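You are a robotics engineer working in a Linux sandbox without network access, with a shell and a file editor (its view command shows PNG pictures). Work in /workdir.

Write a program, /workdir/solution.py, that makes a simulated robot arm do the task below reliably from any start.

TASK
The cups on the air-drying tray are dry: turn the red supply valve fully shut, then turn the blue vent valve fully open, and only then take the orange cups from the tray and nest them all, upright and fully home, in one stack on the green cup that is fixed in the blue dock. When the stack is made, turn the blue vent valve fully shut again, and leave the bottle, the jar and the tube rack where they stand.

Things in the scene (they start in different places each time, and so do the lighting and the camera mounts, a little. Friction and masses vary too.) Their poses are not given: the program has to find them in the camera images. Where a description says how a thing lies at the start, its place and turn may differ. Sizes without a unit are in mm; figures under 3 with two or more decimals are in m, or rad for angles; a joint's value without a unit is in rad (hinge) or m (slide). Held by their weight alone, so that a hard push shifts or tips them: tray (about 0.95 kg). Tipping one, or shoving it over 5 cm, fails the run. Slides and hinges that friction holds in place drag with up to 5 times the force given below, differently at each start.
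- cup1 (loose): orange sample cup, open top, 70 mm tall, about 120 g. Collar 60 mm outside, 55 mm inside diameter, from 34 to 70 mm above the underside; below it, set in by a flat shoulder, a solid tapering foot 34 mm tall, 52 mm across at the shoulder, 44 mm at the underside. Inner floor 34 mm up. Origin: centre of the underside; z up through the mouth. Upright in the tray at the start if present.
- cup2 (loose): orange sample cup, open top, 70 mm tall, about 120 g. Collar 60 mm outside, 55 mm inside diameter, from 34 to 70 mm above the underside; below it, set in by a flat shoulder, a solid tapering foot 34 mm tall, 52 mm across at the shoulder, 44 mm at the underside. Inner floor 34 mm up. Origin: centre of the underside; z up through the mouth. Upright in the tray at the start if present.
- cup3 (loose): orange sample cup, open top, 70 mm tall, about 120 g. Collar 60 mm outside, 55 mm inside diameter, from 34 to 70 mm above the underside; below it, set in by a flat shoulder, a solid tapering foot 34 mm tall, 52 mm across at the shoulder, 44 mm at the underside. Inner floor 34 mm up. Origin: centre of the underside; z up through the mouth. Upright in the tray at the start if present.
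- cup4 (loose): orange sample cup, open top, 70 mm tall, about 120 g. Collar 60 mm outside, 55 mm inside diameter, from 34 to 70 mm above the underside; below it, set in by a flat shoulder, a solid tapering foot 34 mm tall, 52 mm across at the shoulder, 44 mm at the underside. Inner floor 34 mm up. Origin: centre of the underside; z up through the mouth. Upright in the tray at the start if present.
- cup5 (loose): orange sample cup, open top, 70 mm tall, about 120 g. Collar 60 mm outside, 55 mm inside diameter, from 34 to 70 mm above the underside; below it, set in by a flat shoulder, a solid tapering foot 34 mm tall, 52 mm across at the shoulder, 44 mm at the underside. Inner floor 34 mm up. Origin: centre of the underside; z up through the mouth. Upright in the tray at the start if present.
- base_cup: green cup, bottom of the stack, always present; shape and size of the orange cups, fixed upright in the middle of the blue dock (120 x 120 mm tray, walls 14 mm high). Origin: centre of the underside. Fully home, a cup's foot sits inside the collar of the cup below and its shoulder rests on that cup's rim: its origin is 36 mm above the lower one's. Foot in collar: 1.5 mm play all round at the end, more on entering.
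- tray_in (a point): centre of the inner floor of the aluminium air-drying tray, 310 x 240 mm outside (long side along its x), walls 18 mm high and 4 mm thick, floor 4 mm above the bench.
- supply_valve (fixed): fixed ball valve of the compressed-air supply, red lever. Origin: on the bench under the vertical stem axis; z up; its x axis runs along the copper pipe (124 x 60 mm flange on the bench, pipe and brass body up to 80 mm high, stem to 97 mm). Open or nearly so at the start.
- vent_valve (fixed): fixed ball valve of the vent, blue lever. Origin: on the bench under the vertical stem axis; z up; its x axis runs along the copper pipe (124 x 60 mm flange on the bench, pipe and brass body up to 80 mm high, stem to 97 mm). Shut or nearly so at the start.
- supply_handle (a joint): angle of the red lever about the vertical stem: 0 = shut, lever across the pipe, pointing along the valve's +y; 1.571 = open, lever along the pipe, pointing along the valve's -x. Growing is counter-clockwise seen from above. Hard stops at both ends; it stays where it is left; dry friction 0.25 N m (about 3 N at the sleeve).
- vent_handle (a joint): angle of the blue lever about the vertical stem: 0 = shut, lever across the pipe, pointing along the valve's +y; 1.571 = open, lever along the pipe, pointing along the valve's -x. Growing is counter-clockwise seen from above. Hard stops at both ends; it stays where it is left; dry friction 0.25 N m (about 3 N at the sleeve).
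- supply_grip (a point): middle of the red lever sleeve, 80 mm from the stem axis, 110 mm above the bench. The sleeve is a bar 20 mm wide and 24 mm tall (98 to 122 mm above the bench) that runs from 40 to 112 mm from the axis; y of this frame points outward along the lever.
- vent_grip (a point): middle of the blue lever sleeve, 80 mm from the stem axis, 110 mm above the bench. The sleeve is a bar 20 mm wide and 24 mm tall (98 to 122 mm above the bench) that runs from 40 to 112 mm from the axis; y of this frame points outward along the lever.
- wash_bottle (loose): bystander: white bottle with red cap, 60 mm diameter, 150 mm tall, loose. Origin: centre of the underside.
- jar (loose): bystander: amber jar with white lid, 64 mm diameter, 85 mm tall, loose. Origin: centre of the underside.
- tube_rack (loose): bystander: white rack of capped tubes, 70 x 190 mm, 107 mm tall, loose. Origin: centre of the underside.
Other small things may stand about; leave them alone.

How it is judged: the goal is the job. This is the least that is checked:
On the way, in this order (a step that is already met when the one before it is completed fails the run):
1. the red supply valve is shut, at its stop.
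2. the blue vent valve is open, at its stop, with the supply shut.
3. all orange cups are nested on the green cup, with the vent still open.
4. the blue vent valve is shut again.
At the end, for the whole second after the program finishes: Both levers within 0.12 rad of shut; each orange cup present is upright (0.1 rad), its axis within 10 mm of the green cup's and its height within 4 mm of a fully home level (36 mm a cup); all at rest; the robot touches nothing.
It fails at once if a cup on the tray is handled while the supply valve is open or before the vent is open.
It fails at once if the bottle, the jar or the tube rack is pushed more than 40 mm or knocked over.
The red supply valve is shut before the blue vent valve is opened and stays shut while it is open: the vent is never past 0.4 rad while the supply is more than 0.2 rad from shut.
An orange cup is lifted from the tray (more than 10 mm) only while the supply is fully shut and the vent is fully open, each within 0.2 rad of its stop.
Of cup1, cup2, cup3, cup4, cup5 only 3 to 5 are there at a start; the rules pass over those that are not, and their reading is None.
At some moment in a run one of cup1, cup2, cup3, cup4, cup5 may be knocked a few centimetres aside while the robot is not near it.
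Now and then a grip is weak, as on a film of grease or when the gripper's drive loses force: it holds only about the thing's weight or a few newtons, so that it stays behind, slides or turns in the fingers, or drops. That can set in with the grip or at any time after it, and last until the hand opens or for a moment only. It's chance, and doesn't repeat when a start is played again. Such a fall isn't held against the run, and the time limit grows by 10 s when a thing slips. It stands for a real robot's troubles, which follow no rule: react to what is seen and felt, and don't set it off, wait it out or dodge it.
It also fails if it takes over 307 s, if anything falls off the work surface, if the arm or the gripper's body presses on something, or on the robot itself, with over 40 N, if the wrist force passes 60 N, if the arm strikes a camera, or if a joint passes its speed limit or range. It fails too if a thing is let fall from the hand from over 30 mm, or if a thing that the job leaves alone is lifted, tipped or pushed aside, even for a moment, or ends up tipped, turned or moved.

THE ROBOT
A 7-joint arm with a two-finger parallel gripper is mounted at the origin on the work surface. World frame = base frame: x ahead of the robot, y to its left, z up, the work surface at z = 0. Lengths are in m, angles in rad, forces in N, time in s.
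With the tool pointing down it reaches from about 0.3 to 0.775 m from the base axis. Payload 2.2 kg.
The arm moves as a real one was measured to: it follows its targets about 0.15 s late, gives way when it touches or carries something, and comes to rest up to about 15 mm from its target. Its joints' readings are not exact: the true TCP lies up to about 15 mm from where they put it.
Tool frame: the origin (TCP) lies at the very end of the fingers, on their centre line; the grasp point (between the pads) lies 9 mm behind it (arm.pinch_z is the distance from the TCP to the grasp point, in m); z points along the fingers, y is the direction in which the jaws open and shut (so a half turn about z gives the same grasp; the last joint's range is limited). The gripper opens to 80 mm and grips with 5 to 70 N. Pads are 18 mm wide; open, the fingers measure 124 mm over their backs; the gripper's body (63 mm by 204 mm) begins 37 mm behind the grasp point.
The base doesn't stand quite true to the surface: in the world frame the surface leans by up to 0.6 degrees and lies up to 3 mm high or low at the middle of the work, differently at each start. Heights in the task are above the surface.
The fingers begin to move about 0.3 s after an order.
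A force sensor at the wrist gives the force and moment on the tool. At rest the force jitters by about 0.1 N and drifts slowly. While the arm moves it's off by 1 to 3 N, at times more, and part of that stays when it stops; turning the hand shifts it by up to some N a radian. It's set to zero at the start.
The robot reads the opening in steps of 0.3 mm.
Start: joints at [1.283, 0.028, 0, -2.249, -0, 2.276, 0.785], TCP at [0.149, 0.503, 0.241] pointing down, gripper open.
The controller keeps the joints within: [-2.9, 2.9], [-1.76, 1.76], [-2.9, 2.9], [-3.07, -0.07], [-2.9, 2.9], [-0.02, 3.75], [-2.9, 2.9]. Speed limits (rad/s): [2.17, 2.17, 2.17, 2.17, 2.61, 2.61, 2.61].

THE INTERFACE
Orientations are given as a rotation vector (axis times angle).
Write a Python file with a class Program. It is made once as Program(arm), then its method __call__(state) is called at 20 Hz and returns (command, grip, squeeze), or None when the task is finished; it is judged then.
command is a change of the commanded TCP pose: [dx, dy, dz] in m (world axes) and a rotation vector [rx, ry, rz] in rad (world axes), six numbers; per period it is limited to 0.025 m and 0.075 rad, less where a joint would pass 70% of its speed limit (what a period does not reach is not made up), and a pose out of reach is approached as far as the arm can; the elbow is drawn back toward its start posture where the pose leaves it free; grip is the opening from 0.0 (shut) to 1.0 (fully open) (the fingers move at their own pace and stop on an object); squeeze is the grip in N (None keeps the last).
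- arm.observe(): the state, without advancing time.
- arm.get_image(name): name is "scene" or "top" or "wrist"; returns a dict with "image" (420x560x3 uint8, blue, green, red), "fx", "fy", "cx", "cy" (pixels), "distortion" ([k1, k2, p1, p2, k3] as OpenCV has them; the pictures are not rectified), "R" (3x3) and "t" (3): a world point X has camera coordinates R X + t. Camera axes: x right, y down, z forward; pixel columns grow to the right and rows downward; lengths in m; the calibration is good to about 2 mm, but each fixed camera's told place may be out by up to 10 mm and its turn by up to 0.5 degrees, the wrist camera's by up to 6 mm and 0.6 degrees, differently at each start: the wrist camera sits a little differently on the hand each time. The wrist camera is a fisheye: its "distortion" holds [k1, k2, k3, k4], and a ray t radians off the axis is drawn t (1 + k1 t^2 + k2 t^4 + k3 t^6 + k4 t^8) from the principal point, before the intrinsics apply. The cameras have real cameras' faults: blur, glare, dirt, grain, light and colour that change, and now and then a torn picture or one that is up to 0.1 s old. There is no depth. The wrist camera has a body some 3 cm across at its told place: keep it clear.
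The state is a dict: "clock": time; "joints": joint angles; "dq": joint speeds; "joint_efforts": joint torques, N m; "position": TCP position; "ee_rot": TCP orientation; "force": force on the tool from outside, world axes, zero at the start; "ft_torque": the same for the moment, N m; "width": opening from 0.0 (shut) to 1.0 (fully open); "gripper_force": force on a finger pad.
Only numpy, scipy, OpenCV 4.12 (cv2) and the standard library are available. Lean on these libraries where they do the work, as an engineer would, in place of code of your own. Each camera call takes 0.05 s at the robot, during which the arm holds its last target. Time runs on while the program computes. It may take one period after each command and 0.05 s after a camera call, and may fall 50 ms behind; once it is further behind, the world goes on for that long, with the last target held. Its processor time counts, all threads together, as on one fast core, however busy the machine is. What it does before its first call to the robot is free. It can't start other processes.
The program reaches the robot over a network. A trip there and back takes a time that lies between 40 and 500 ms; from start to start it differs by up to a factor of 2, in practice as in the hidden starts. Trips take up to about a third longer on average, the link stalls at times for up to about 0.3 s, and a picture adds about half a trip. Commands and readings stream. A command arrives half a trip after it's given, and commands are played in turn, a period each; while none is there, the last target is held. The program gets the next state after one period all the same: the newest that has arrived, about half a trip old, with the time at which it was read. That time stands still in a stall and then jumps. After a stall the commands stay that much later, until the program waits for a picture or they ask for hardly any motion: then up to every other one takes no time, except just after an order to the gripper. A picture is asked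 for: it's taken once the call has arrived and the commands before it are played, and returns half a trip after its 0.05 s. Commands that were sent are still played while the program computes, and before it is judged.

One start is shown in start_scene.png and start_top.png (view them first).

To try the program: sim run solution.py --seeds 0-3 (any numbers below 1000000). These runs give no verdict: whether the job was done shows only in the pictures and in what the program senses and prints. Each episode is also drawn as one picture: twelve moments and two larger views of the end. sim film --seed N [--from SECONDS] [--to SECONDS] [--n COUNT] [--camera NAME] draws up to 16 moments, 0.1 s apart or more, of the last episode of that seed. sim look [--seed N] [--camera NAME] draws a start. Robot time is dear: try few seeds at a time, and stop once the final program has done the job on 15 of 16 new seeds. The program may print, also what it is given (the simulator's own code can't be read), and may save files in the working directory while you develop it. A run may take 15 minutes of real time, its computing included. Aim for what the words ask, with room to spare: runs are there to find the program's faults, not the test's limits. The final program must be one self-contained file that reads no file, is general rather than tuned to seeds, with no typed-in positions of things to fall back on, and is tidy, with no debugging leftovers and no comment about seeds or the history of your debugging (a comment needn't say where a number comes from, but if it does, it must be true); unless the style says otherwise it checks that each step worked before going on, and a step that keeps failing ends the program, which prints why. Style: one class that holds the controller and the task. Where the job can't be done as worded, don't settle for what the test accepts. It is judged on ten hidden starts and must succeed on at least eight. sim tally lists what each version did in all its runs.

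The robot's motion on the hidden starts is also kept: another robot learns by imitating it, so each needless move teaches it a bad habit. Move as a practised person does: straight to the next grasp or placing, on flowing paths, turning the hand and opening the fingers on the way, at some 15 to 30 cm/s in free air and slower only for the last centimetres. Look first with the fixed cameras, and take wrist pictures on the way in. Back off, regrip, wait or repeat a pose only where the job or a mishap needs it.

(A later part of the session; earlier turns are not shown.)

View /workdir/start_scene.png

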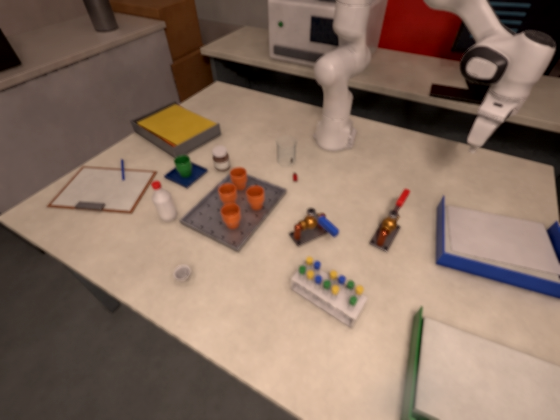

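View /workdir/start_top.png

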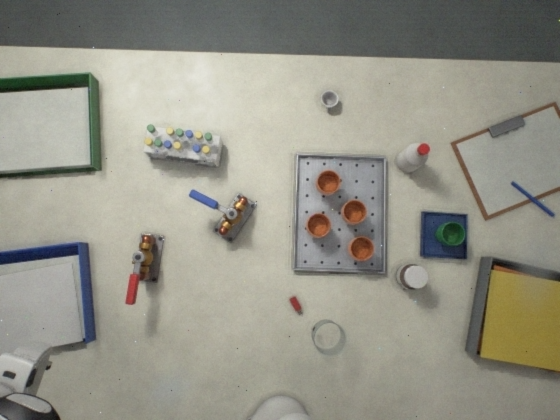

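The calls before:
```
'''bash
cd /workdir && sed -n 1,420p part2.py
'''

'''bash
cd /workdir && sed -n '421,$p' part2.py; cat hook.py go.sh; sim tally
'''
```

```text
# ---------------------------------------------------------------- the arm and the hand

# Modified DH rows of the arm (a, d, alpha), and the TCP's distance along the last axis.
LINKS = ((0, 0.333, 0), (0, 0, -QUARTER), (0, 0.316, QUARTER), (0.0825, 0, QUARTER),
         (-0.0825, 0.384, -QUARTER), (0, 0, QUARTER), (0.088, 0, QUARTER))
TOOL_LENGTH = 0.2192
JOINT_LOW = np.array([-2.9, -1.76, -2.9, -3.07, -2.9, -0.02, -2.9])
JOINT_HIGH = np.array([2.9, 1.76, 2.9, -0.07, 2.9, 3.75, 2.9])
JOINT_SPEED = 0.55 * np.array([2.17] * 4 + [2.61] * 3)
# A model of how the arm follows its targets, fitted to its recorded motion: springs and dampers in
# the joints and at the TCP, dry friction, and a standing torque in each joint.
JOINT_SPRING = np.diag([42, 46, 40, 27, 64, 42, 8.7])
JOINT_DAMPER = np.diag([6.2, 6.8, 3.9, 5.6, 4.1, 3.3, 0.7])
TCP_SPRING = np.diag([428] * 3 + [9.0] * 3)
TCP_DAMPER = np.diag([12] * 3 + [1.3] * 3)
JOINT_FRICTION = np.array([0.66, 0.97, 1.08, 0.86, 1.47, 1.48, 0.40])
JOINT_LOAD = np.array([0.08, -1.22, -0.27, 0.56, -0.05, 0.26, 0.0])
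CUP_WEIGHT = 1.2

# The underside of the hand as discs (tool x, y, z and radius): open fingers, body, camera.
HAND = np.array([(0.0, s * y, z, r) for s in (-1, 1) for y, z, r in ((0.046, 0.0, 0.012), (0.051, -0.02, 0.013))]
                + [(x, y, -0.046, 0.022) for x in (-0.014, 0.014) for y in np.linspace(-0.084, 0.084, 7)]
                + [(0.080, 0.016, -0.070, 0.024)])
CUP_GRIP = 0.022                 # fingertips below a cup's rim
LEVER_GAP = 0.048


def kinematics(joints):
    """TCP position, rotation matrix and Jacobian."""
    frame, point, axes, origins = np.eye(3), np.zeros(3), [], []
    for (a, d, alpha), angle in zip(LINKS, joints):
        ca, sa, c, s = np.cos(alpha), np.sin(alpha), np.cos(angle), np.sin(angle)
        point = point + frame @ [a, -sa * d, ca * d]
        frame = frame @ [[c, -s, 0], [ca * s, ca * c, -sa], [sa * s, sa * c, ca]]
        axes.append(frame[:, 2])
        origins.append(point)
    tcp = point + TOOL_LENGTH * frame[:, 2]
    jacobian = np.vstack([np.cross(axes, tcp - np.array(origins)).T, np.transpose(axes)])
    return tcp, frame @ np.array([unit(-np.pi / 4), unit(np.pi / 4), UP]).T, jacobian


def hand_rotation(yaw, pitch=0.0):
    """Fingers down, the camera toward `yaw`; `pitch` swings the fingers toward the camera's side."""
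    return Rotation.from_euler("ZXY", [yaw, np.pi, pitch])


def joint_step(joints, pose):
    """The change of the joints that takes the hand to a nearby pose, and the Jacobian."""
    tcp, frame, jacobian = kinematics(joints)
    error = np.append(pose[:3] - tcp, (hand_rotation(*pose[3:]) * Rotation.from_matrix(frame.T)).as_rotvec())
    inverse = jacobian.T @ np.linalg.inv(jacobian @ jacobian.T + 1e-4 * np.eye(6))
    elbow_pull = -0.05 * joints[2] * np.eye(7)[2]
    return inverse @ error + elbow_pull - inverse @ jacobian @ elbow_pull, jacobian


def rehearse(joints, start, end):
    """Follow a straight move in the model: the joints at its end, and the least room left in any joint."""
    room = np.inf
    for pose in [*np.linspace(start, end, 16), end, end]:
        change = joint_step(joints, pose)[0]
        joints = joints + np.clip(change, -0.4, 0.4)
        room = min(room, (joints - JOINT_LOW).min(), (JOINT_HIGH - joints).min(), -0.65 - joints[3])
    return joints, room - np.abs(change).max()


def gaps(pose, discs, obstacles):
    """Sideways and upward gaps from each disc of the hand to each upright cylinder (x, y, top, radius)."""
    centres = hand_rotation(*pose[3:]).apply(discs[:, :3]) + pose[:3]
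    centres[:, 2] -= 0.6 * discs[:, 3] * abs(np.sin(pose[4]))
    apart = centres[:, None] - obstacles[:, :3]
    return np.hypot(apart[..., 0], apart[..., 1]) - discs[:, 3:] - obstacles[:, 3], apart[..., 2]


def clearance(pose, discs, obstacles):
    return np.maximum(*gaps(pose, discs, obstacles)).min()


def wrist_room(position, yaw):
    """How far the last joint is from its nearer limit, with the fingers pointing down."""
    return JOINT_HIGH[6] - abs(np.pi / 4 + bearing(position) - yaw)


def upper_hull(heights):
    """Indices of the corners of the lowest arch over evenly spaced heights."""
    corners = [0]
    while corners[-1] < len(heights) - 1:
        i = corners[-1]
        slopes = (heights[i + 1:] - heights[i]) / np.arange(1, len(heights) - i)
        corners.append(i + 1 + np.flatnonzero(slopes >= slopes.max() - 1e-9)[-1])
    return corners


def held_axis(held):
    """Foot-to-mouth direction, in the tool frame, of a held cup (its rim's x, y, z and its lean)."""
    return np.array([np.sin(held[3]), 0.0, -np.cos(held[3])])


def held_foot(held):
    return held[:3] - CUP_H * held_axis(held)


class Program:
    """The controller and the task.  Steps are generators that yield once a period.

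    A pose is (x, y, z, yaw, pitch) in the frame of the arm's own readings.  Places found by the
    fixed cameras are brought into that frame by adding `shift`, which the wrist camera updates.
    """

    LAG = 6                      # periods from a command to its showing in the readings
    TRAIL = 0.07                 # seconds by which all joints alike are let trail their path
    CRUISE = 0.26

    def __init__(self, arm):
        self.arm = arm
        self.job = self.task()
        self.state = None
        self.gap, self.squeeze = JAW, 30.0
        self.bias = np.zeros(6)
        self.sliding = np.zeros(7)   # the way in which each joint last slid against its friction
        self.free = True             # no contact expected, so the arm's offset may be trimmed out
        self.off_path = 0.0
        self.shift = np.zeros(3)
        self.mount = np.zeros(3)
        self.rim = None              # the green cup's rim, as the top of the stack puts it
        self.stacked = 0
        self.held = None
        self.empty_places = []       # where the wrist camera found no cup after all

    def __call__(self, state):
        self.state = state
        try:
            next(self.job)
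        except StopIteration:
            return None
        return self.command(), self.gap / JAW, self.squeeze

    def say(self, text):
        print(f"{self.state['clock']:6.1f} s  {text}")

    # ------------------------------------------------------------ motion

    @property
    def position(self):
        return self.state["position"]

    @property
    def rotation(self):
        return Rotation.from_rotvec(self.state["ee_rot"])

    @property
    def width(self):
        return self.state["width"] * JAW

    def start_control(self):
        self.goal = np.array([*self.position, bearing(self.rotation.apply([1, 0, 0])), 0.0])
        self.recent = deque([self.goal.copy()] * 5, maxlen=5)
        self.path = deque([self.goal.copy()] * (self.LAG + 4), maxlen=self.LAG + 4)
        self.joints = self.state["joints"].copy()
        self.sent = self.position.copy(), self.rotation

    def command(self):
        """Round off the goal's path, lead it by what friction and load hold back, and trim out what
        is left of the arm's offset along axes that are nearly still."""
        self.recent.append(self.goal.copy())
        pose = np.mean(self.recent, axis=0)
        self.path.append(pose)
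        change, jacobian = joint_step(self.joints, pose)
        self.joints += change
        self.sliding += np.clip(np.clip(self.sliding + change / 0.002, -1, 1) - self.sliding, -0.7, 0.7)
        torque = (0.85 * JOINT_FRICTION * self.sliding + JOINT_LOAD + (self.held is not None) * CUP_WEIGHT * jacobian[2]
                  + (JOINT_DAMPER + jacobian.T @ TCP_DAMPER @ jacobian) @ change / DT)
        stretch = np.linalg.solve(JOINT_SPRING + jacobian.T @ TCP_SPRING @ jacobian, torque)
        lead = jacobian @ (stretch - self.TRAIL * change / DT)
        if self.free:
            due = np.mean([self.path[-k] for k in (self.LAG, self.LAG + 1, self.LAG + 2)], axis=0)
            error = np.append(due[:3] - self.position, (hand_rotation(*due[3:]) * self.rotation.inv()).as_rotvec())
            self.off_path = flat(error)
            moved = np.ptp(self.path, axis=0)
            unsure = np.append(moved[:3] / 0.008, [(moved[3] + moved[4]) / 0.05] * 3)
            self.bias += 0.05 * error / (1 + unsure ** 2 + (np.linalg.norm(moved[:3]) / 0.06) ** 2)
            self.bias = np.clip(self.bias, *np.outer([-1, 1], [0.025] * 3 + [0.12] * 3))
        offset = self.bias + lead
        step = np.append(pose[:3] + offset[:3] - self.sent[0],
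                         (Rotation.from_rotvec(offset[3:]) * hand_rotation(*pose[3:]) * self.sent[1].inv()).as_rotvec())
        joint_speeds = np.linalg.lstsq(jacobian, step, rcond=0.01)[0] / DT
        step /= max(1, np.linalg.norm(step[:3]) / 0.024, np.linalg.norm(step[3:]) / 0.074,
                    np.abs(joint_speeds / JOINT_SPEED).max() / 1.2)
        self.sent = self.sent[0] + step[:3], Rotation.from_rotvec(step[3:]) * self.sent[1]
        return step

    def step_toward(self, pose, speed):
        """Advance the goal by one period within the joints' speeds; True once it is there."""
        delta = pose - self.goal
        spin = delta[3] * UP - delta[4] * unit(self.goal[3] + QUARTER)
        turns = np.linalg.lstsq(kinematics(self.joints)[2], np.append(delta[:3], spin), rcond=0.01)[0]
        time = max(np.linalg.norm(delta[:3]) / speed, np.linalg.norm(spin) / 1.2, np.abs(turns / JOINT_SPEED).max())
        self.goal = pose.copy() if time <= DT else self.goal + delta * DT / time
        return time <= DT

    def pose_at(self, position, yaw=None, pitch=None):
        return np.array([*position, self.goal[3] if yaw is None else yaw, self.goal[4] if pitch is None else pitch])

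    def move(self, pose, speed, abort=None):
        while not (abort and abort()):
            there = self.step_toward(pose, speed)
            yield
            if there:
                return

    def rise(self, height, speed=0.18):
        yield from self.move(self.pose_at(self.goal[:3] + height * UP), speed)

    def wait(self, seconds, until=None):
        for _ in range(round(seconds / DT)):
            if until and until():
                return
            yield

    def halt(self, pose):
        """Drop the rest of the motion and stay at a pose."""
        self.goal = pose.copy()
        self.recent.extend([pose.copy()] * 3)

    def travel(self, pose, discs=HAND, floor=0.0, abort=None, gap=None):
        """Go straight to above a pose, on the lowest arch that clears everything on the way.
        The fingers go to `gap` once they are out of whatever they stood round."""
        line = np.linspace(self.goal, pose, 25)
        obstacles = self.obstacles()
        heights = np.zeros(len(line))
        for i, p in enumerate(line):
            side, above = gaps(p, discs, obstacles)
            heights[i] = max(floor, p[2] + 0.030 - above[side < 0.025].min(initial=1.0))
        heights[[0, -1]] = np.maximum(heights[[0, -1]], line[[0, -1], 2])
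        line[:, 2] = heights
        for i in upper_hull(heights):
            if np.abs(line[i] - self.goal).max() > 1e-6:
                yield from self.move(line[i], self.CRUISE if i else 0.2, abort)
            self.gap = gap or self.gap

    def line_up(self, pose, mouth, slack, speed):
        """Sink to the height `mouth` above a pose, and pass it only when on the pose's axis."""
        first = min(self.goal[2], max(mouth, self.goal[2] - 0.010))
        yield from self.move(np.append(at_height(pose, first), pose[3:]), 0.12)
        for _ in range(60):
            if self.off_path < slack and flat(self.path[-2] - pose) < slack:
                return
            self.step_toward(self.pose_at(at_height(pose, min(mouth, self.goal[2]))), speed)
            yield

    def reach_down(self, pose, mouth):
        """Bring the open fingers down round a thing; False if they land on something."""
        yield from self.line_up(pose, mouth, 0.006, 0.1)
        rest = self.state["force"][2]

        def blocked():
            return self.state["force"][2] - rest > 6

        yield from self.move(pose, 0.1, blocked)
        if blocked():
            self.say("the fingers landed on something")
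            self.halt(self.pose_at(at_height(self.goal, self.position[2] + 0.005)))
        return not blocked()

    def close_fingers(self):
        """Shut the fingers until they stand still."""
        self.gap = 0.0
        start, widths = self.width, deque(maxlen=3)
        for _ in range(40):
            yield
            widths.append((self.state["clock"], self.width))
            (t0, w0), (t1, w1) = widths[0], widths[-1]
            if w1 < start - 0.003 and (self.state["gripper_force"] > 20 or (t1 - t0 > 0.07 and w0 - w1 < 0.0007)):
                return

    def open_fingers(self, gap):
        self.gap = gap
        yield from self.wait(1.5, lambda: self.width > gap - 0.012)

    # ------------------------------------------------------------ seeing

    def picture(self, name):
        asked = self.state["clock"]
        view = dict(self.arm.get_image(name))
        self.state = self.arm.observe()
        self.path.extend([self.path[-1]] * round((self.state["clock"] - asked) / DT))
        return view

    def wrist_picture(self):
        """A wrist picture with the mount's error taken out, the hand's pose and what the hand hides."""
        view = self.picture("wrist")
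        rotation = Rotation.from_matrix(view["R"].T) * self.camera_turn.inv()
        position = -view["R"].T @ view["t"] - rotation.apply(self.camera_place)
        view["t"] = view["t"] - view["R"] @ rotation.apply(self.mount)
        view["hand"] = position, rotation
        view["hidden"] = silhouette(view, finger_parts(position, rotation, self.width), 3)
        return view

    def let_go(self, gap, watch_cups):
        """Open the fingers and return a wrist picture; the fixed cameras look while they open."""
        self.gap, self.held = gap, None
        yield
        if watch_cups:
            self.fixed_views = self.picture("top"), self.picture("scene")
        yield from self.open_fingers(gap)
        self.free = True
        return self.wrist_picture()

    def calibrate_wrist(self):
        for _ in range(4):
            view = self.picture("wrist")
            self.camera_turn = self.rotation.inv() * Rotation.from_matrix(view["R"].T)
            self.camera_place = self.rotation.inv().apply(-view["R"].T @ view["t"] - self.position)
            mount = mount_error(view, self.position, self.rotation)
            if mount is not None:
                self.mount = mount
                return
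        self.say("fingertips not made out; using the wrist camera's told place")

    def survey(self):
        """Find everything with the fixed cameras."""
        for _ in range(4):
            top, scene = self.picture("top"), self.picture("scene")
            cups = find_cups(top, scene, [])
            vents, supplies = (find_valves(top, scene, name, cups) for name in ("blue", "red"))
            supplies = [s for s in supplies if vents and flat(s[1] - vents[0][1]) > 0.1]
            if len(cups) >= 2 and supplies:
                break
        else:
            raise RuntimeError("the fixed cameras do not show the cups and both valves")
        self.supply, self.vent = (
            {"name": name, "colour": hue, "place": stem, "stem": None, "angle": angle}
            for name, hue, (_, stem, angle) in (("supply", "red", supplies[0]), ("vent", "blue", vents[0])))
        tray = np.median(cups, axis=0)
        self.regions = [(tray, 0.27)]
        self.cups = [c for c in cups if flat(c - tray) < 0.27]
        self.total = max(len(self.cups), 3)
        self.dock = find_disc(top, scene, "green", FLOOR + 0.055, 0.028)
        sleeve = self.supply["place"] + SLEEVE_R * unit(self.supply["angle"])
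        bottle = find_disc(top, scene, "red", 0.145, 0.014, cups + [sleeve, self.supply["place"], self.vent["place"]])
        caps = find_rack(top, self.valve_parts() + [frustum(0.09, 0.0, 0.09, 0.07) + self.dock])
        self.bystanders = [(*bottle[:2], 0.150, 0.032)] + [(*c[:2], 0.107, 0.012) for c in caps]
        self.say(f"{len(self.cups)} cups on the tray")

    def valve_parts(self):
        return [part for valve in (self.supply, self.vent) for part in valve_shape(valve["place"], valve["angle"])]

    def stack_rim(self):
        """Centre of the stack's top rim."""
        green = self.dock + self.shift + (FLOOR + CUP_H) * UP if self.rim is None else self.rim
        return green + self.stacked * NEST * UP

    def obstacles(self, but=None):
        """Upright cylinders (x, y, top, radius) round everything known; the stack comes last."""
        rows = list(self.bystanders)
        rows += [(*c[:2], FLOOR + CUP_H, CUP_R) for c in self.cups if c is not but]
        for valve in (self.supply, self.vent):
            if valve is not but:
                rows.append((*valve["place"][:2], 0.080, 0.055))
                rows += [(*(valve["place"] + r * unit(valve["angle"]))[:2], 0.122, 0.013) for r in (0, 0.05, 0.075, 0.1)]
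        return np.vstack([np.array(rows) + np.append(self.shift, 0), np.append(self.stack_rim(), CUP_R)])

    # ------------------------------------------------------------ valves

    def locate_lever(self, valve, stem):
        """Stem and angle of a lever from a wrist picture, or None."""
        for _ in range(3):
            view = self.wrist_picture()
            grid = plan_grid(stem + SLEEVE_R * unit(valve["angle"]), 0.11, 0.11)
            angles = valve["angle"] + np.linspace(-0.3, 0.3, 7)
            scores = bar_scores(sample(view, valve["colour"], grid), angles)[:, 15:-15, 15:-15]
            k, i, j = np.unravel_index(scores.argmax(), scores.shape)
            guess = [*(grid[i + 15, j + 15] - SLEEVE_R * unit(angles[k])), angles[k]]
            q, share = fit_shape(view, valve["colour"], lever_shape, guess, [0.01, 0.01, 0.008, 0.1], view["hidden"])
            self.say(f"lever fit {np.round(q, 4)} {np.round(q[:3] - stem, 4)} {share:.2f}")  # DBG
            if share > 0.55 and abs(q[2] - stem[2]) < 0.025:
                return q[:3], q[3]
            yield from self.wait(0.1)
        return None

    def choose_hold(self, valve, stem, remaining):
        """Where to hold a lever so that the fingers clear its neighbours through the whole turn:
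        the distance from the stem, and the fingertips' height above the sleeve's middle."""
        obstacles = self.obstacles(valve)
        fingers = np.array([(0.0, y, 0.0, 0.012) for y in (-0.028, 0.028)])

        def cost(hold):
            radius, rise = hold
            poses = [np.array([*(stem + radius * unit(a) + rise * UP), a, 0.0])
                     for a in valve["angle"] + np.linspace(0, remaining, 9)]
            room = min(clearance(p, fingers, obstacles) for p in poses)
            reach = max(flat(p) for p in poses)
            return abs(radius - 0.088) + 2 * rise + 10 * max(0, 0.012 - room) + 3 * max(0, reach - 0.755)

        return min(((r, h) for r in (0.058, 0.073, 0.088, 0.100) for h in (-0.003, 0.003)), key=cost)

    def choose_side(self, valve, remaining, yaw):
        """Which way round to hold a lever, for the least turning of the hand from `yaw` (and on to
        the vent, after the supply) within the wrist's range: the cost, and hand's yaw less lever's."""
        ends = valve["angle"] + np.array([0, remaining])

        def cost(offset):
            room = min(wrist_room(valve["place"] + SLEEVE_R * unit(a), a + offset) for a in ends)
            onward = self.choose_side(self.vent, QUARTER, ends[1] + offset)[0] if valve is self.supply else 0
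            return abs(ends[0] + offset - yaw) + onward + 40 * max(0, 0.22 - room)

        return min((cost(offset), offset) for offset in np.pi * np.arange(-3, 3))

    def grasp_lever(self, valve, remaining):
        """Take hold of a lever's sleeve, with room in the wrist to turn it by `remaining`."""
        stem = valve["place"] + self.shift + LEVER_Z * UP if valve["stem"] is None else valve["stem"]
        radius, rise = self.choose_hold(valve, stem, remaining)
        _, offset = self.choose_side(valve, remaining, self.goal[3])
        over = stem + radius * unit(valve["angle"])
        yield from self.travel(self.pose_at(over + 0.095 * UP, valve["angle"] + offset, 0.0), gap=LEVER_GAP)
        yield from self.move(self.pose_at(over + 0.055 * UP), 0.11)
        seen = yield from self.locate_lever(valve, stem)
        if seen is None:
            return False
        stem, valve["angle"] = seen
        valve["stem"] = stem
```

```text
        self.shift = stem - valve["place"] - LEVER_Z * UP
        grip = stem + radius * unit(valve["angle"]) + rise * UP
        if not (yield from self.reach_down(self.pose_at(grip, valve["angle"] + offset), stem[2] + 0.020)):
            return False
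        yield from self.close_fingers()
        return 0.014 < self.width < 0.028

    def swing_lever(self, valve, sense, remaining):
        """Turn the held lever until it meets its stop, due within `remaining`; True if one was felt."""
        stem, first = valve["stem"], valve["angle"]
        start, radius = bearing(self.goal[:3] - stem), flat(self.goal[:3] - stem)
        height, yaw = self.goal[2:4]
        zero, twist_zero = self.state["force"].copy(), self.state["ft_torque"][2]
        self.free = False
        ahead, drags, track, felt = 0.0, [], deque(maxlen=4), False

        def on_arc(angle, lead):
            a = start + sense * angle
            point = stem + radius * (unit(a) + sense * lead * unit(a + QUARTER))
            return self.pose_at(at_height(point, height), yaw + sense * angle)

        for _ in range(240):
            arm = self.position - stem
            turned = sense * wrap(bearing(arm) - start)
            force = self.state["force"] - zero
            drag = -sense * (np.cross(arm, force)[2] + self.state["ft_torque"][2] - twist_zero) / radius
            track.append((self.state["clock"], turned, self.width))
            (t0, a0, w0), (t1, a1, w1) = track[0], track[-1]
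            rate = (a1 - a0) / max(t1 - t0, DT)
            if rate > 0.3:
                drags.append(drag)
            usual = max(np.median(drags), 0) if len(drags) > 3 else 1.5 / radius
            if drag > usual + 6 and rate < 0.2 and w1 - w0 < 0.002:
                felt = True
                break
            if np.linalg.norm(force) > 38 or turned > remaining + 0.6:
                break
            pace = 0.35 if ahead - 0.008 * usual > remaining - 0.12 else 1.0
            ahead = min(ahead + pace * DT, turned + 0.9)
            # Give way to whatever pulls along the lever or the stem.
            height += 0.00015 * force[2]
            radius += 0.00015 * force @ unit(bearing(arm))
            # The hand's turn stays near the lever's; any further lead pushes along the tangent.
            angle = min(ahead, turned + 0.5 * max(pace, rate) + 0.12)
            self.goal = on_arc(angle, ahead - angle)
            yield
        height, radius = self.position[2], flat(arm)
        self.halt(on_arc(turned, 0.03))
        valve["angle"] = first + sense * turned
        self.say(f"turned {turned:.2f} drag {usual:.1f} {drag:.1f} felt {felt} r {radius:.3f}")  # DBG
        return felt

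    def turn_valve(self, valve, sense, least=QUARTER - 0.26):
        """Turn a valve to its stop, at least `least` away: sense +1 opens it, -1 shuts it."""
        origin, done = None, 0.0
        for _ in range(4):
            if not (yield from self.grasp_lever(valve, sense * (QUARTER - done))):
                self.say(f"missed the {valve['name']} lever")
                yield from self.open_fingers(LEVER_GAP)
                continue
            origin = valve["angle"] if origin is None else origin
            before = sense * (valve["angle"] - origin)
            felt = yield from self.swing_lever(valve, sense, QUARTER - before)
            view = yield from self.let_go(LEVER_GAP, watch_cups=sense > 0)
            q, share = fit_shape(view, valve["colour"], lever_shape, [*valve["stem"], valve["angle"]],
                                 [0.008, 0.008, 0.004, 0.15], view["hidden"], 30)
            self.say(f"after: {np.round(q[:3] - valve['stem'], 4)} {q[3]:.3f} hand {valve['angle']:.3f} share {share:.2f}")  # DBG
            if share > 0.5:
                valve["angle"] = q[3]
            done = sense * (valve["angle"] - origin)
            if felt and done > least:
                self.say(f"{valve['name']} valve {'open' if sense > 0 else 'shut'}: at its stop after {done:.2f} rad")
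                return
            self.say(f"the {valve['name']} lever stands after {done:.2f} rad, short of a quarter turn")
            if felt and before > 0 and done < before + 0.05:
                raise RuntimeError(f"something blocks the {valve['name']} lever short of its stop")
        raise RuntimeError(f"the {valve['name']} valve could not be turned to its stop")

    # ------------------------------------------------------------ cups

    def update_cups(self, top, scene, avoid=None):
        """Follow the cups that are left; one that is out of sight keeps its last place."""
        stack = column(self.dock + (FLOOR + CUP_H + self.stacked * NEST) * UP, self.stacked)
        if avoid is not None:
            self.empty_places.append(avoid)
        seen = [c for c in find_cups(top, scene, [stack] + self.valve_parts())
                if any(flat(c - place) < reach for place, reach in self.regions)
                and all(flat(c - place) > 0.02 for place in self.empty_places)]
        if len(seen) < max(len(self.cups), self.total - self.stacked):
            seen += [c for c in self.cups if all(flat(c - s) > 0.06 for s in seen)]
        self.cups = seen

    def choose_dock_yaw(self):
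        """The yaw for nesting upright-held cups: near the present one, and clear of the bottle."""
        position, obstacles = self.stack_rim() + (NEST - CUP_GRIP) * UP, self.obstacles()[:-1]

        def cost(yaw):
            room = clearance(self.pose_at(position, yaw, 0.0), HAND, obstacles)
            return abs(yaw - self.goal[3]) + 40 * max(0, 0.45 - wrist_room(position, yaw)) + 100 * max(0, 0.03 - room)

        return min(np.arange(-2.8, 3.8, 0.1), key=cost)

    def choose_yaw(self, cup):
        """The least turn of the hand that leaves room round a cup: its cost and the yaw."""
        position, obstacles = cup + self.shift + (FLOOR + CUP_H - CUP_GRIP) * UP, self.obstacles(cup)

        def cost(yaw):
            room = clearance(self.pose_at(position, yaw, 0.0), HAND, obstacles)
            return (abs(yaw - self.goal[3]) + abs(yaw - self.dock_yaw)
                    + 40 * max(0, 0.25 - wrist_room(position, yaw)) + 200 * max(0, 0.016 - room))

        return min((cost(y), y) for y in self.dock_yaw + np.arange(-2.7, 1.6, 0.15))

    def locate_cup(self, rim):
        """Rim centre and axis of the cup nearest to an expected rim, from a wrist picture, or None."""
        for _ in range(3):
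            view = self.wrist_picture()
            hidden = view["hidden"] | silhouette(view, [column(self.stack_rim(), self.stacked)], 3)
            lying = cup_blobs(view, rim - 0.044 * UP, 0.08)
            for k, blob in enumerate(cup_blobs(view, rim - 0.008 * UP, 0.08)):
                seen, share = fit_shape(view, "cup", cup_shape, at_height(blob, rim[2]), [0.01, 0.01, 0.008], hidden)
                self.say(f"cup fit {np.round(seen, 4)} {np.round(seen - rim, 4)} {share:.2f}")  # DBG
                axis, share = UP, share * (abs(seen[2] - rim[2]) < 0.018)
                if share < 0.7 and k < len(lying):
                    other = fit_tilted_cup(view, lying[k], LYING, hidden)
                    self.say(f"lying fit {np.round(other[0], 4)} {np.round(other[1], 2)} {other[2]:.2f}")  # DBG
                    if other[2] > share + 0.1 and other[1][2] < 0.6:
                        seen, axis, share = other
                if share > 0.55:
                    return seen, axis
            yield from self.wait(0.1)
        return None

    def fit_stack(self, view, count, hidden, spread, search):
        """The top rim of a stack of `count` cups, and how well that fits the picture."""
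        rim = self.stack_rim() + (count - self.stacked) * NEST * UP
        if count:
            below = silhouette(view, [column(rim - NEST * UP, count - 1)], 3)
            hidden = hidden | (below & (1 - silhouette(view, [MOUTH + rim], 7)))
        return fit_shape(view, "cup" if count else "green", cup_shape, rim, spread, hidden, search)

    def fit_held(self, view, trust_lean):
        """Update how the cup sits in the fingers; returns its shape, or None if it is not there."""
        position, rotation = view["hand"]

        def shape(held):
            return cup_shape(position + rotation.apply(held[:3]), rotation.apply(held_axis(held)))

        hidden = view["hidden"]
        collar = silhouette(view, shape(self.held)[:1]) & (1 - hidden)
        if np.mean(colour(view, "cup")[collar > 0] > 0.05) < 0.3:
            return None
        if self.stacked:
            behind = silhouette(view, [column(self.stack_rim(), self.stacked)], 4)
            hidden = hidden | (behind & (1 - silhouette(view, shape(self.held)[2:], 8)))
        held, share = fit_shape(view, "cup", shape, self.held, [0.003, 0.001, 0.004, 0.01], hidden)
        if share < 0.7 or not trust_lean:
            for sunk, lean in ((0.0, 0.0), (0.010, 0.0), (0.005, -0.2), (0.005, 0.2)):
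                guess = self.held + [0.012 * lean, 0.0, sunk, lean]
                other, better = fit_shape(view, "cup", shape, guess, [0.004, 0.001, 0.006, 0.15], hidden)
                if better > share + 0.1:
                    held, share = other, better
                if share > 0.8:
                    break
        self.say(f"held {np.round(self.held, 4)} -> {np.round(held, 4)} {share:.2f}")  # DBG
        if share > 0.5:
            self.held = held
        return shape(self.held)

    def lost(self):
        return self.width < 0.048

    def grip_cup(self, pose, rim, axis):
        """Come down on a cup and close on its collar; True if it is held."""
        if not (yield from self.reach_down(pose, max(rim[2], pose[2] + CUP_GRIP) + 0.010)):
            return False
        yield from self.close_fingers()
        self.say(f"grip {self.width:.4f} force {self.state['gripper_force']:.1f}")  # DBG
        if abs(self.width - 2 * CUP_R) > 0.006 or self.state["gripper_force"] < 0.3 * self.squeeze:
            self.say("the grip on the cup is not sound")
            yield from self.open_fingers(JAW)
            return False
        (x, _, z), (ahead, _, down) = self.rotation.inv().apply([rim - self.position, axis])
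        self.held = np.array([x, 0.0, z, np.arctan2(ahead, -down)])
        return True

    def plan_righting(self, rim, axis, cup):
        """A slanting grasp of a lying cup, and a yaw at the dock, such that swinging the hand
        over stands the cup upright above the stack."""
        obstacles, slope, grasps = self.obstacles(cup), np.arcsin(axis[2]), []
        for side in (1, -1):
            for slant in (0.7, 0.5, 0.9, 0.3):
                for yaw in bearing(-side * axis) + 2 * np.pi * np.arange(-1, 2):
                    fingers = hand_rotation(yaw, side * slant).apply(UP)
                    pose = self.pose_at(rim - 0.015 * axis + 0.007 * fingers, yaw, side * slant)
                    if wrist_room(pose, yaw) > -0.3:
                        joints, room = rehearse(self.joints, self.goal, pose)
                        free = min(clearance(pose, HAND, obstacles), gaps(pose, HAND[4:], np.zeros((1, 4)))[1].min() - 0.018)
                        cost = (abs(slant - 0.7) + 0.1 * abs(yaw - self.goal[3])
                                + 30 * max(0, 0.12 - room) + 100 * max(0, 0.008 - free))
                        grasps.append((cost, pose, joints, side * (slant + slope - QUARTER)))
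        plans = []
        for cost, pose, joints, pitch in sorted(grasps, key=lambda g: g[0])[:2]:
            for yaw in np.arange(-2.4, 3.3, 0.4):
                end = self.pose_at(self.stack_rim() + 0.016 * UP, yaw, pitch)
                room = rehearse(joints, pose, end)[1]
                free = clearance(end, HAND, obstacles[:-1])
                plans.append((cost + 0.2 * abs(yaw - pose[3]) + 30 * max(0, 0.12 - room) + 100 * max(0, 0.02 - free), pose, yaw))
        cost, pose, yaw = min(plans, key=lambda plan: plan[0], default=(np.inf, None, None))
        self.say(f"righting cost {cost:.2f} {pose} {yaw}")  # DBG
        if cost > 4:
            raise RuntimeError("a cup lies where the hand cannot take it and stand it up")
        return pose, yaw

    def pick(self):
        """Grasp the handiest cup by its collar; returns where it stood, or None."""
        plans = [(*self.choose_yaw(c), i) for i, c in enumerate(self.cups)]
        _, yaw, index = min(plans, key=lambda p: p[0] + 8 * flat(self.cups[p[2]] - self.dock))
        cup = self.cups[index]
        expected = cup + self.shift + (FLOOR + CUP_H) * UP
        lift = 0.085 if flat(expected - self.goal[:3]) > 0.03 else 0.040
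        yield from self.travel(self.pose_at(expected + lift * UP, yaw, 0.0), gap=JAW)
        yield from self.move(self.pose_at(expected + 0.040 * UP), 0.11)
        seen = yield from self.locate_cup(expected)
        if seen is None:
            self.say("no cup where one was expected")
            del self.cups[index]
            self.update_cups(self.picture("top"), self.picture("scene"), avoid=cup)
            return None
        rim, axis = seen
        self.place_yaw = self.dock_yaw
        if axis is UP:
            if flat(rim - expected) < 0.02:
                self.shift += rim - expected
            else:
                self.shift[2] += rim[2] - expected[2]
                cup[:2] = (rim - self.shift)[:2]
                yaw = self.choose_yaw(cup)[1]
            pose = self.pose_at(rim - CUP_GRIP * UP, yaw)
        else:
            self.say("the cup lies on its side")
            cup[:2] = (rim - CUP_H / 2 * axis - self.shift)[:2]
            pose, self.place_yaw = self.plan_righting(rim, axis, cup)
        if flat(pose[:3] - self.goal[:3]) > 0.03 or np.abs(pose - self.goal)[3:].max() > 0.2:
            yield from self.travel(np.append(pose[:3] + 0.06 * UP, pose[3:]))
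        if not (yield from self.grip_cup(pose, rim, axis)):
            return None
        return self.cups.pop(index)

    def over_stack(self, height):
        """The pose that holds the cup upright on the stack's axis, its foot `height` above the top rim."""
        pitch = self.held[3] if abs(self.held[3]) > 0.04 else 0.0
        foot = hand_rotation(self.place_yaw, pitch).apply(held_foot(self.held))
        return self.pose_at(self.stack_rim() + height * UP - foot, self.place_yaw, pitch)

    def depth(self):
        """How far the held cup's foot is below the stack's top rim."""
        return self.stack_rim()[2] - (self.position + self.rotation.apply(held_foot(self.held)))[2]

    def carry(self):
        """Take the held cup to just above the stack, high enough for any low thing on the bench."""
        above = self.over_stack(0.045)
        floor = above[2] - self.stack_rim()[2] - 0.045 + self.shift[2] + 0.105
        discs = np.vstack([HAND, np.append(held_foot(self.held), CUP_R)])
        yield from self.travel(above, discs, floor, self.lost)
        yield from self.move(self.over_stack(0.020), 0.07, self.lost)

    def insert(self):
        """Lower the held cup into the stack until it is felt to be home; False if it was lost."""
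        known = self.rim is not None and abs(self.rim_yaw - self.place_yaw) < 0.1
        for attempt in range(6):
            view = None if self.lost() else self.wrist_picture()
            cup = view and self.fit_held(view, trust_lean=attempt == 0 and abs(self.held[3]) < 0.2)
            if not cup:
                return False
            spread, search = ([0.003, 0.003, 0.001], 8) if known and not attempt else ([0.01, 0.01, 0.003], 22)
            rim, share = self.fit_stack(view, self.stacked, view["hidden"] | silhouette(view, cup, 3), spread, search)
            self.say(f"stack fit {np.round(rim, 4)} {np.round(rim - self.stack_rim(), 4)} {share:.2f}")  # DBG
            if share > (0.55 if known else 0.45 - 0.05 * attempt):
                # The close view after the last cup is the better one, unless the two disagree.
                if attempt or not known or flat(rim - self.stack_rim()) > 0.005:
                    self.note_rim(rim)
                known = True
            elif not known:
                yield from self.move(self.over_stack(0.030 + 0.005 * attempt), 0.1)
                continue
            yield from self.line_up(self.over_stack(0.0), self.over_stack(0.005)[2], 0.003, 0.06)
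            rest = self.state["force"][2]

            def stopped():
                return self.state["force"][2] - rest > (3 if self.depth() > 0.027 else 5) or self.lost()

            self.say(f"enter off {self.off_path:.4f}")  # DBG
            yield from self.move(self.over_stack(-0.016), 0.07, stopped)
            self.free = False
            yield from self.move(self.over_stack(-SHOULDER_H - 0.012), 0.04, stopped)
            yield from self.wait(0.6, stopped)
            self.halt(self.pose_at(at_height(self.goal, self.position[2] - 0.001)))
            self.say(f"seat depth {self.depth():.4f} off {np.round(self.position - self.goal[:3], 4)} force {np.round(self.state['force'], 1)}")  # DBG
            if self.depth() > 0.023 and not self.lost():
                return True
            self.free = True
            if self.depth() > 0.010 and not self.lost():
                # The cup may have slid down in the fingers and be home all the same.
                if self.fit_held(self.wrist_picture(), trust_lean=False) and self.depth() > 0.025:
                    return True
            if not self.lost():
                self.say("the cup is not home; looking again")
                yield from self.move(self.over_stack(0.018), 0.1, self.lost)
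                yield from self.wait(0.2)
        raise RuntimeError("the cup does not go into the stack")

    def note_rim(self, rim):
        self.rim, self.rim_yaw = rim - self.stacked * NEST * UP, self.goal[3]

    def count_cup(self, view):
        """Count one more cup if the picture shows it home on the stack."""
        rim, share = self.fit_stack(view, self.stacked + 1, view["hidden"], [0.005, 0.005, 0.005], 16)
        error = rim - self.stack_rim() - NEST * UP
        self.say(f"placed fit {np.round(error, 4)} {share:.2f}")  # DBG
        if share < 0.55 or abs(error[2]) > (0.006 if self.stacked else 0.012):
            return False
        self.stacked += 1
        self.note_rim(rim)
        self.say(f"cup {self.stacked} is nested")
        return True

    def release(self):
        """Let go of the cup and check that it is home."""
        view = yield from self.let_go(JAW, watch_cups=True)
        if not self.count_cup(view):
            return False
        yield from self.rise(0.018)
        self.update_cups(*self.fixed_views)
        yield from self.rise(0.009)
        return True

    def inspect_stack(self):
        """See whether a cup has come down on the stack: count it if it is home, take it if it is askew."""
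        self.place_yaw = self.dock_yaw
        yield from self.travel(self.pose_at(self.stack_rim() + 0.105 * UP, self.dock_yaw, 0.0), gap=JAW)
        yield from self.wait(0.3)
        for _ in range(2):
            view = self.wrist_picture()
            if self.count_cup(view):
                return True
            if self.fit_stack(view, self.stacked, view["hidden"], [0.006, 0.006, 0.003], 14)[1] > 0.65:
                return False
        below = silhouette(view, [column(self.stack_rim() - 0.01 * UP, self.stacked)]) if self.stacked else 0
        middle = self.stack_rim() + 0.022 * UP
        hidden = view["hidden"] | (below & (1 - silhouette(view, [ring(CUP_R, 0.035) + middle], 8)))
        rim, axis, share = fit_tilted_cup(view, middle, 1.3, hidden)
        self.say(f"askew fit {np.round(rim - self.stack_rim(), 4)} {np.round(axis, 2)} {share:.2f}")  # DBG
        if share > 0.5 and (yield from self.grip_cup(self.pose_at(rim - CUP_GRIP * axis), rim, axis)):
            self.say("the cup sits askew on the stack; setting it in again")
            yield from self.rise(max(self.depth(), 0) + 0.02, 0.1)
            yield from self.move(self.over_stack(0.020), 0.07)
            yield from self.wait(0.2)
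        return False

    def find_fallen(self, stood):
        """Account for the cup that has left the fingers."""
        self.say("the cup is out of the fingers")
        where, lifted = at_height(self.position, 0.0), self.position[2] - self.shift[2] - FLOOR - CUP_H
        self.halt(self.pose_at(self.position + 0.01 * UP))
        self.gap, self.held, self.free = JAW, None, True
        self.total = max(self.total, self.stacked + len(self.cups) + 1)
        if lifted < 0.06 and flat(where - self.shift - stood) < 0.03:
            self.cups.append(stood)
            return
        self.regions.append((where, 0.4))
        self.empty_places.clear()
        yield from self.wait(0.7)
        if flat(where - self.stack_rim()) < 0.05:
            yield from self.inspect_stack()
        if self.held is None:
            self.update_cups(self.picture("top"), self.picture("scene"))

    def search(self):
        """Clear the fixed cameras' view and look for the cups that are not accounted for."""
        self.say("looking for a missing cup")
        aside = at_height(self.vent["place"], 0.28)
        yield from self.travel(self.pose_at(aside, self.dock_yaw, 0.0), gap=JAW)
        yield from self.wait(0.3)
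        for _ in range(2):
            self.update_cups(self.picture("top"), self.picture("scene"))
            if self.cups:
                return
        if len(self.regions) == 1 and self.stacked >= 3:
            self.total = self.stacked    # nothing fell, so the first count was too high
        elif not (yield from self.inspect_stack()) and self.held is None:
            raise RuntimeError("a cup cannot be found")

    def stack_cups(self):
        yield from self.rise(0.018)
        self.update_cups(*self.fixed_views)
        self.dock_yaw = self.choose_dock_yaw()
        yield from self.rise(0.009)
        stood, tries = self.dock, 0
        while self.held is not None or self.cups or self.stacked < self.total:
            stacked, tries = self.stacked, tries + 1
            if tries > 6:
                raise RuntimeError("six tries in a row have not added a cup to the stack")
            if self.held is None and not self.cups:
                yield from self.search()
            elif self.held is None:
                stood = yield from self.pick()
                if stood is not None:
                    yield from self.carry()
            if self.held is not None and not ((yield from self.insert()) and (yield from self.release())):
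                yield from self.find_fallen(self.dock if stood is None else stood)
            if self.stacked > stacked:
                tries = 0

    # ------------------------------------------------------------ the job

    def task(self):
        self.start_control()
        try:
            self.calibrate_wrist()
            self.survey()
            yield from self.turn_valve(self.supply, -1)
            yield from self.turn_valve(self.vent, +1)
            yield from self.stack_cups()
            yield from self.turn_valve(self.vent, -1, least=QUARTER - 0.15)
        except RuntimeError as reason:
            self.say(f"stopped: {reason}")
            return
        yield from self.rise(0.06)
        yield from self.wait(0.5)
        self.say(f"done: {self.stacked} cups nested, both valves shut")


import pickle, os, time
_P = Program
class Program(_P):
    def __init__(s, arm):
        super().__init__(arm); s._log=[]; s._views=[]; s._t0=s._fire=None; s._plan=list(PLAN)
    def carry(s):
        if s._plan and s._plan[0] is None: s._plan.pop(0)
        elif s._fire is None: s._t0=s.state['clock']; s._p0=s.position.copy()
        yield from super().carry()
    def picture(s, name):
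        v=super().picture(name); s._views.append((name,s.state['clock'],v,len(s._log))); return v
    def __call__(s, st):
        try: r=super().__call__(st)
        except Exception:
            import traceback; print(traceback.format_exc()); r=None
        if r is not None and s._t0 is not None and s._plan:
            mode=s._plan[0]; d=flat(s.position-s.stack_rim()); 
            if s._fire is None and (mode=='lift' or (mode=='over' and d<.012) or (mode=='near' and d<.06) or (mode=='mid' and flat(s.position-s._p0)>.02)): s._fire=st['clock']; print('   FORCED DROP',mode,st['clock'])
            if s._fire is not None:
                if st['clock']<s._fire+(.75 if mode=='lift' else .3): r=(r[0],.82,r[2])
                else: s._plan.pop(0); s._t0=s._fire=None
        s._log.append((st,s.goal.copy(),s.path[-1].copy(),s.bias.copy(),s.gap))
        if r is None:
            k='%d'%(time.time_ns()%10**11//1000)
            keep=('image','R','t','fx','fy','cx','cy','distortion','hand','hidden')
            os.makedirs('runs',exist_ok=True)
            pickle.dump((s._log,[(n,c,{a:v[a] for a in keep if a in v},i) for n,c,v,i in s._views]),open('runs/%s.pk'%k,'wb')); print('DUMP',k)
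        return r
cat part1.py part2.py > solution.py; (cat solution.py; echo "PLAN=[$2]"; cat hook.py) > dev.py
sim run dev.py --seeds $1 > last.txt; cat last.txt >> all.txt
python3 - <<'P'
import re,os
t=open('last.txt').read()
for blk in re.split(r'(?m)^(?=seed \d+:)',t):
    m=re.match(r'seed (\d+):',blk); k=re.search(r'DUMP (\d+)',blk)
    if m and k: os.rename('runs/%s.pk'%k[1],'runs/s%s.pk'%m[1])
print(t)
P
version 1, probe.py: 2 runs, on seeds 0-1; peak wrist force 0 N, highest fall 0 mm, largest shift of a thing to be left alone 0 mm
version 2, probe.py: 24 runs, on seeds 0-23; peak wrist force 0 N, highest fall 0 mm, largest shift of a thing to be left alone 0 mm
version 3, exp1.py: 1 runs, on seeds 3; peak wrist force 2 N, highest fall 0 mm, largest shift of a thing to be left alone 0 mm
version 4, dev.py: 1 runs, on seeds 3; peak wrist force 41 N, highest fall 0 mm, largest shift of a thing to be left alone 0 mm
version 5, dev.py: 1 runs, on seeds 4; peak wrist force 34 N, highest fall 6 mm, largest shift of a thing to be left alone 0 mm
version 6, dev.py: 3 runs, on seeds 5-7; peak wrist force 41 N, highest fall 0 mm, largest shift of a thing to be left alone 0 mm
version 7, dev.py: 3 runs, on seeds 8-10; peak wrist force 26 N, highest fall 0 mm, largest shift of a thing to be left alone 0 mm
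version 8, dev.py: 2 runs, on seeds 11-12; peak wrist force 27 N, highest fall 88 mm, largest shift of a thing to be left alone 0 mm
The program as it stands hasn't run.
```

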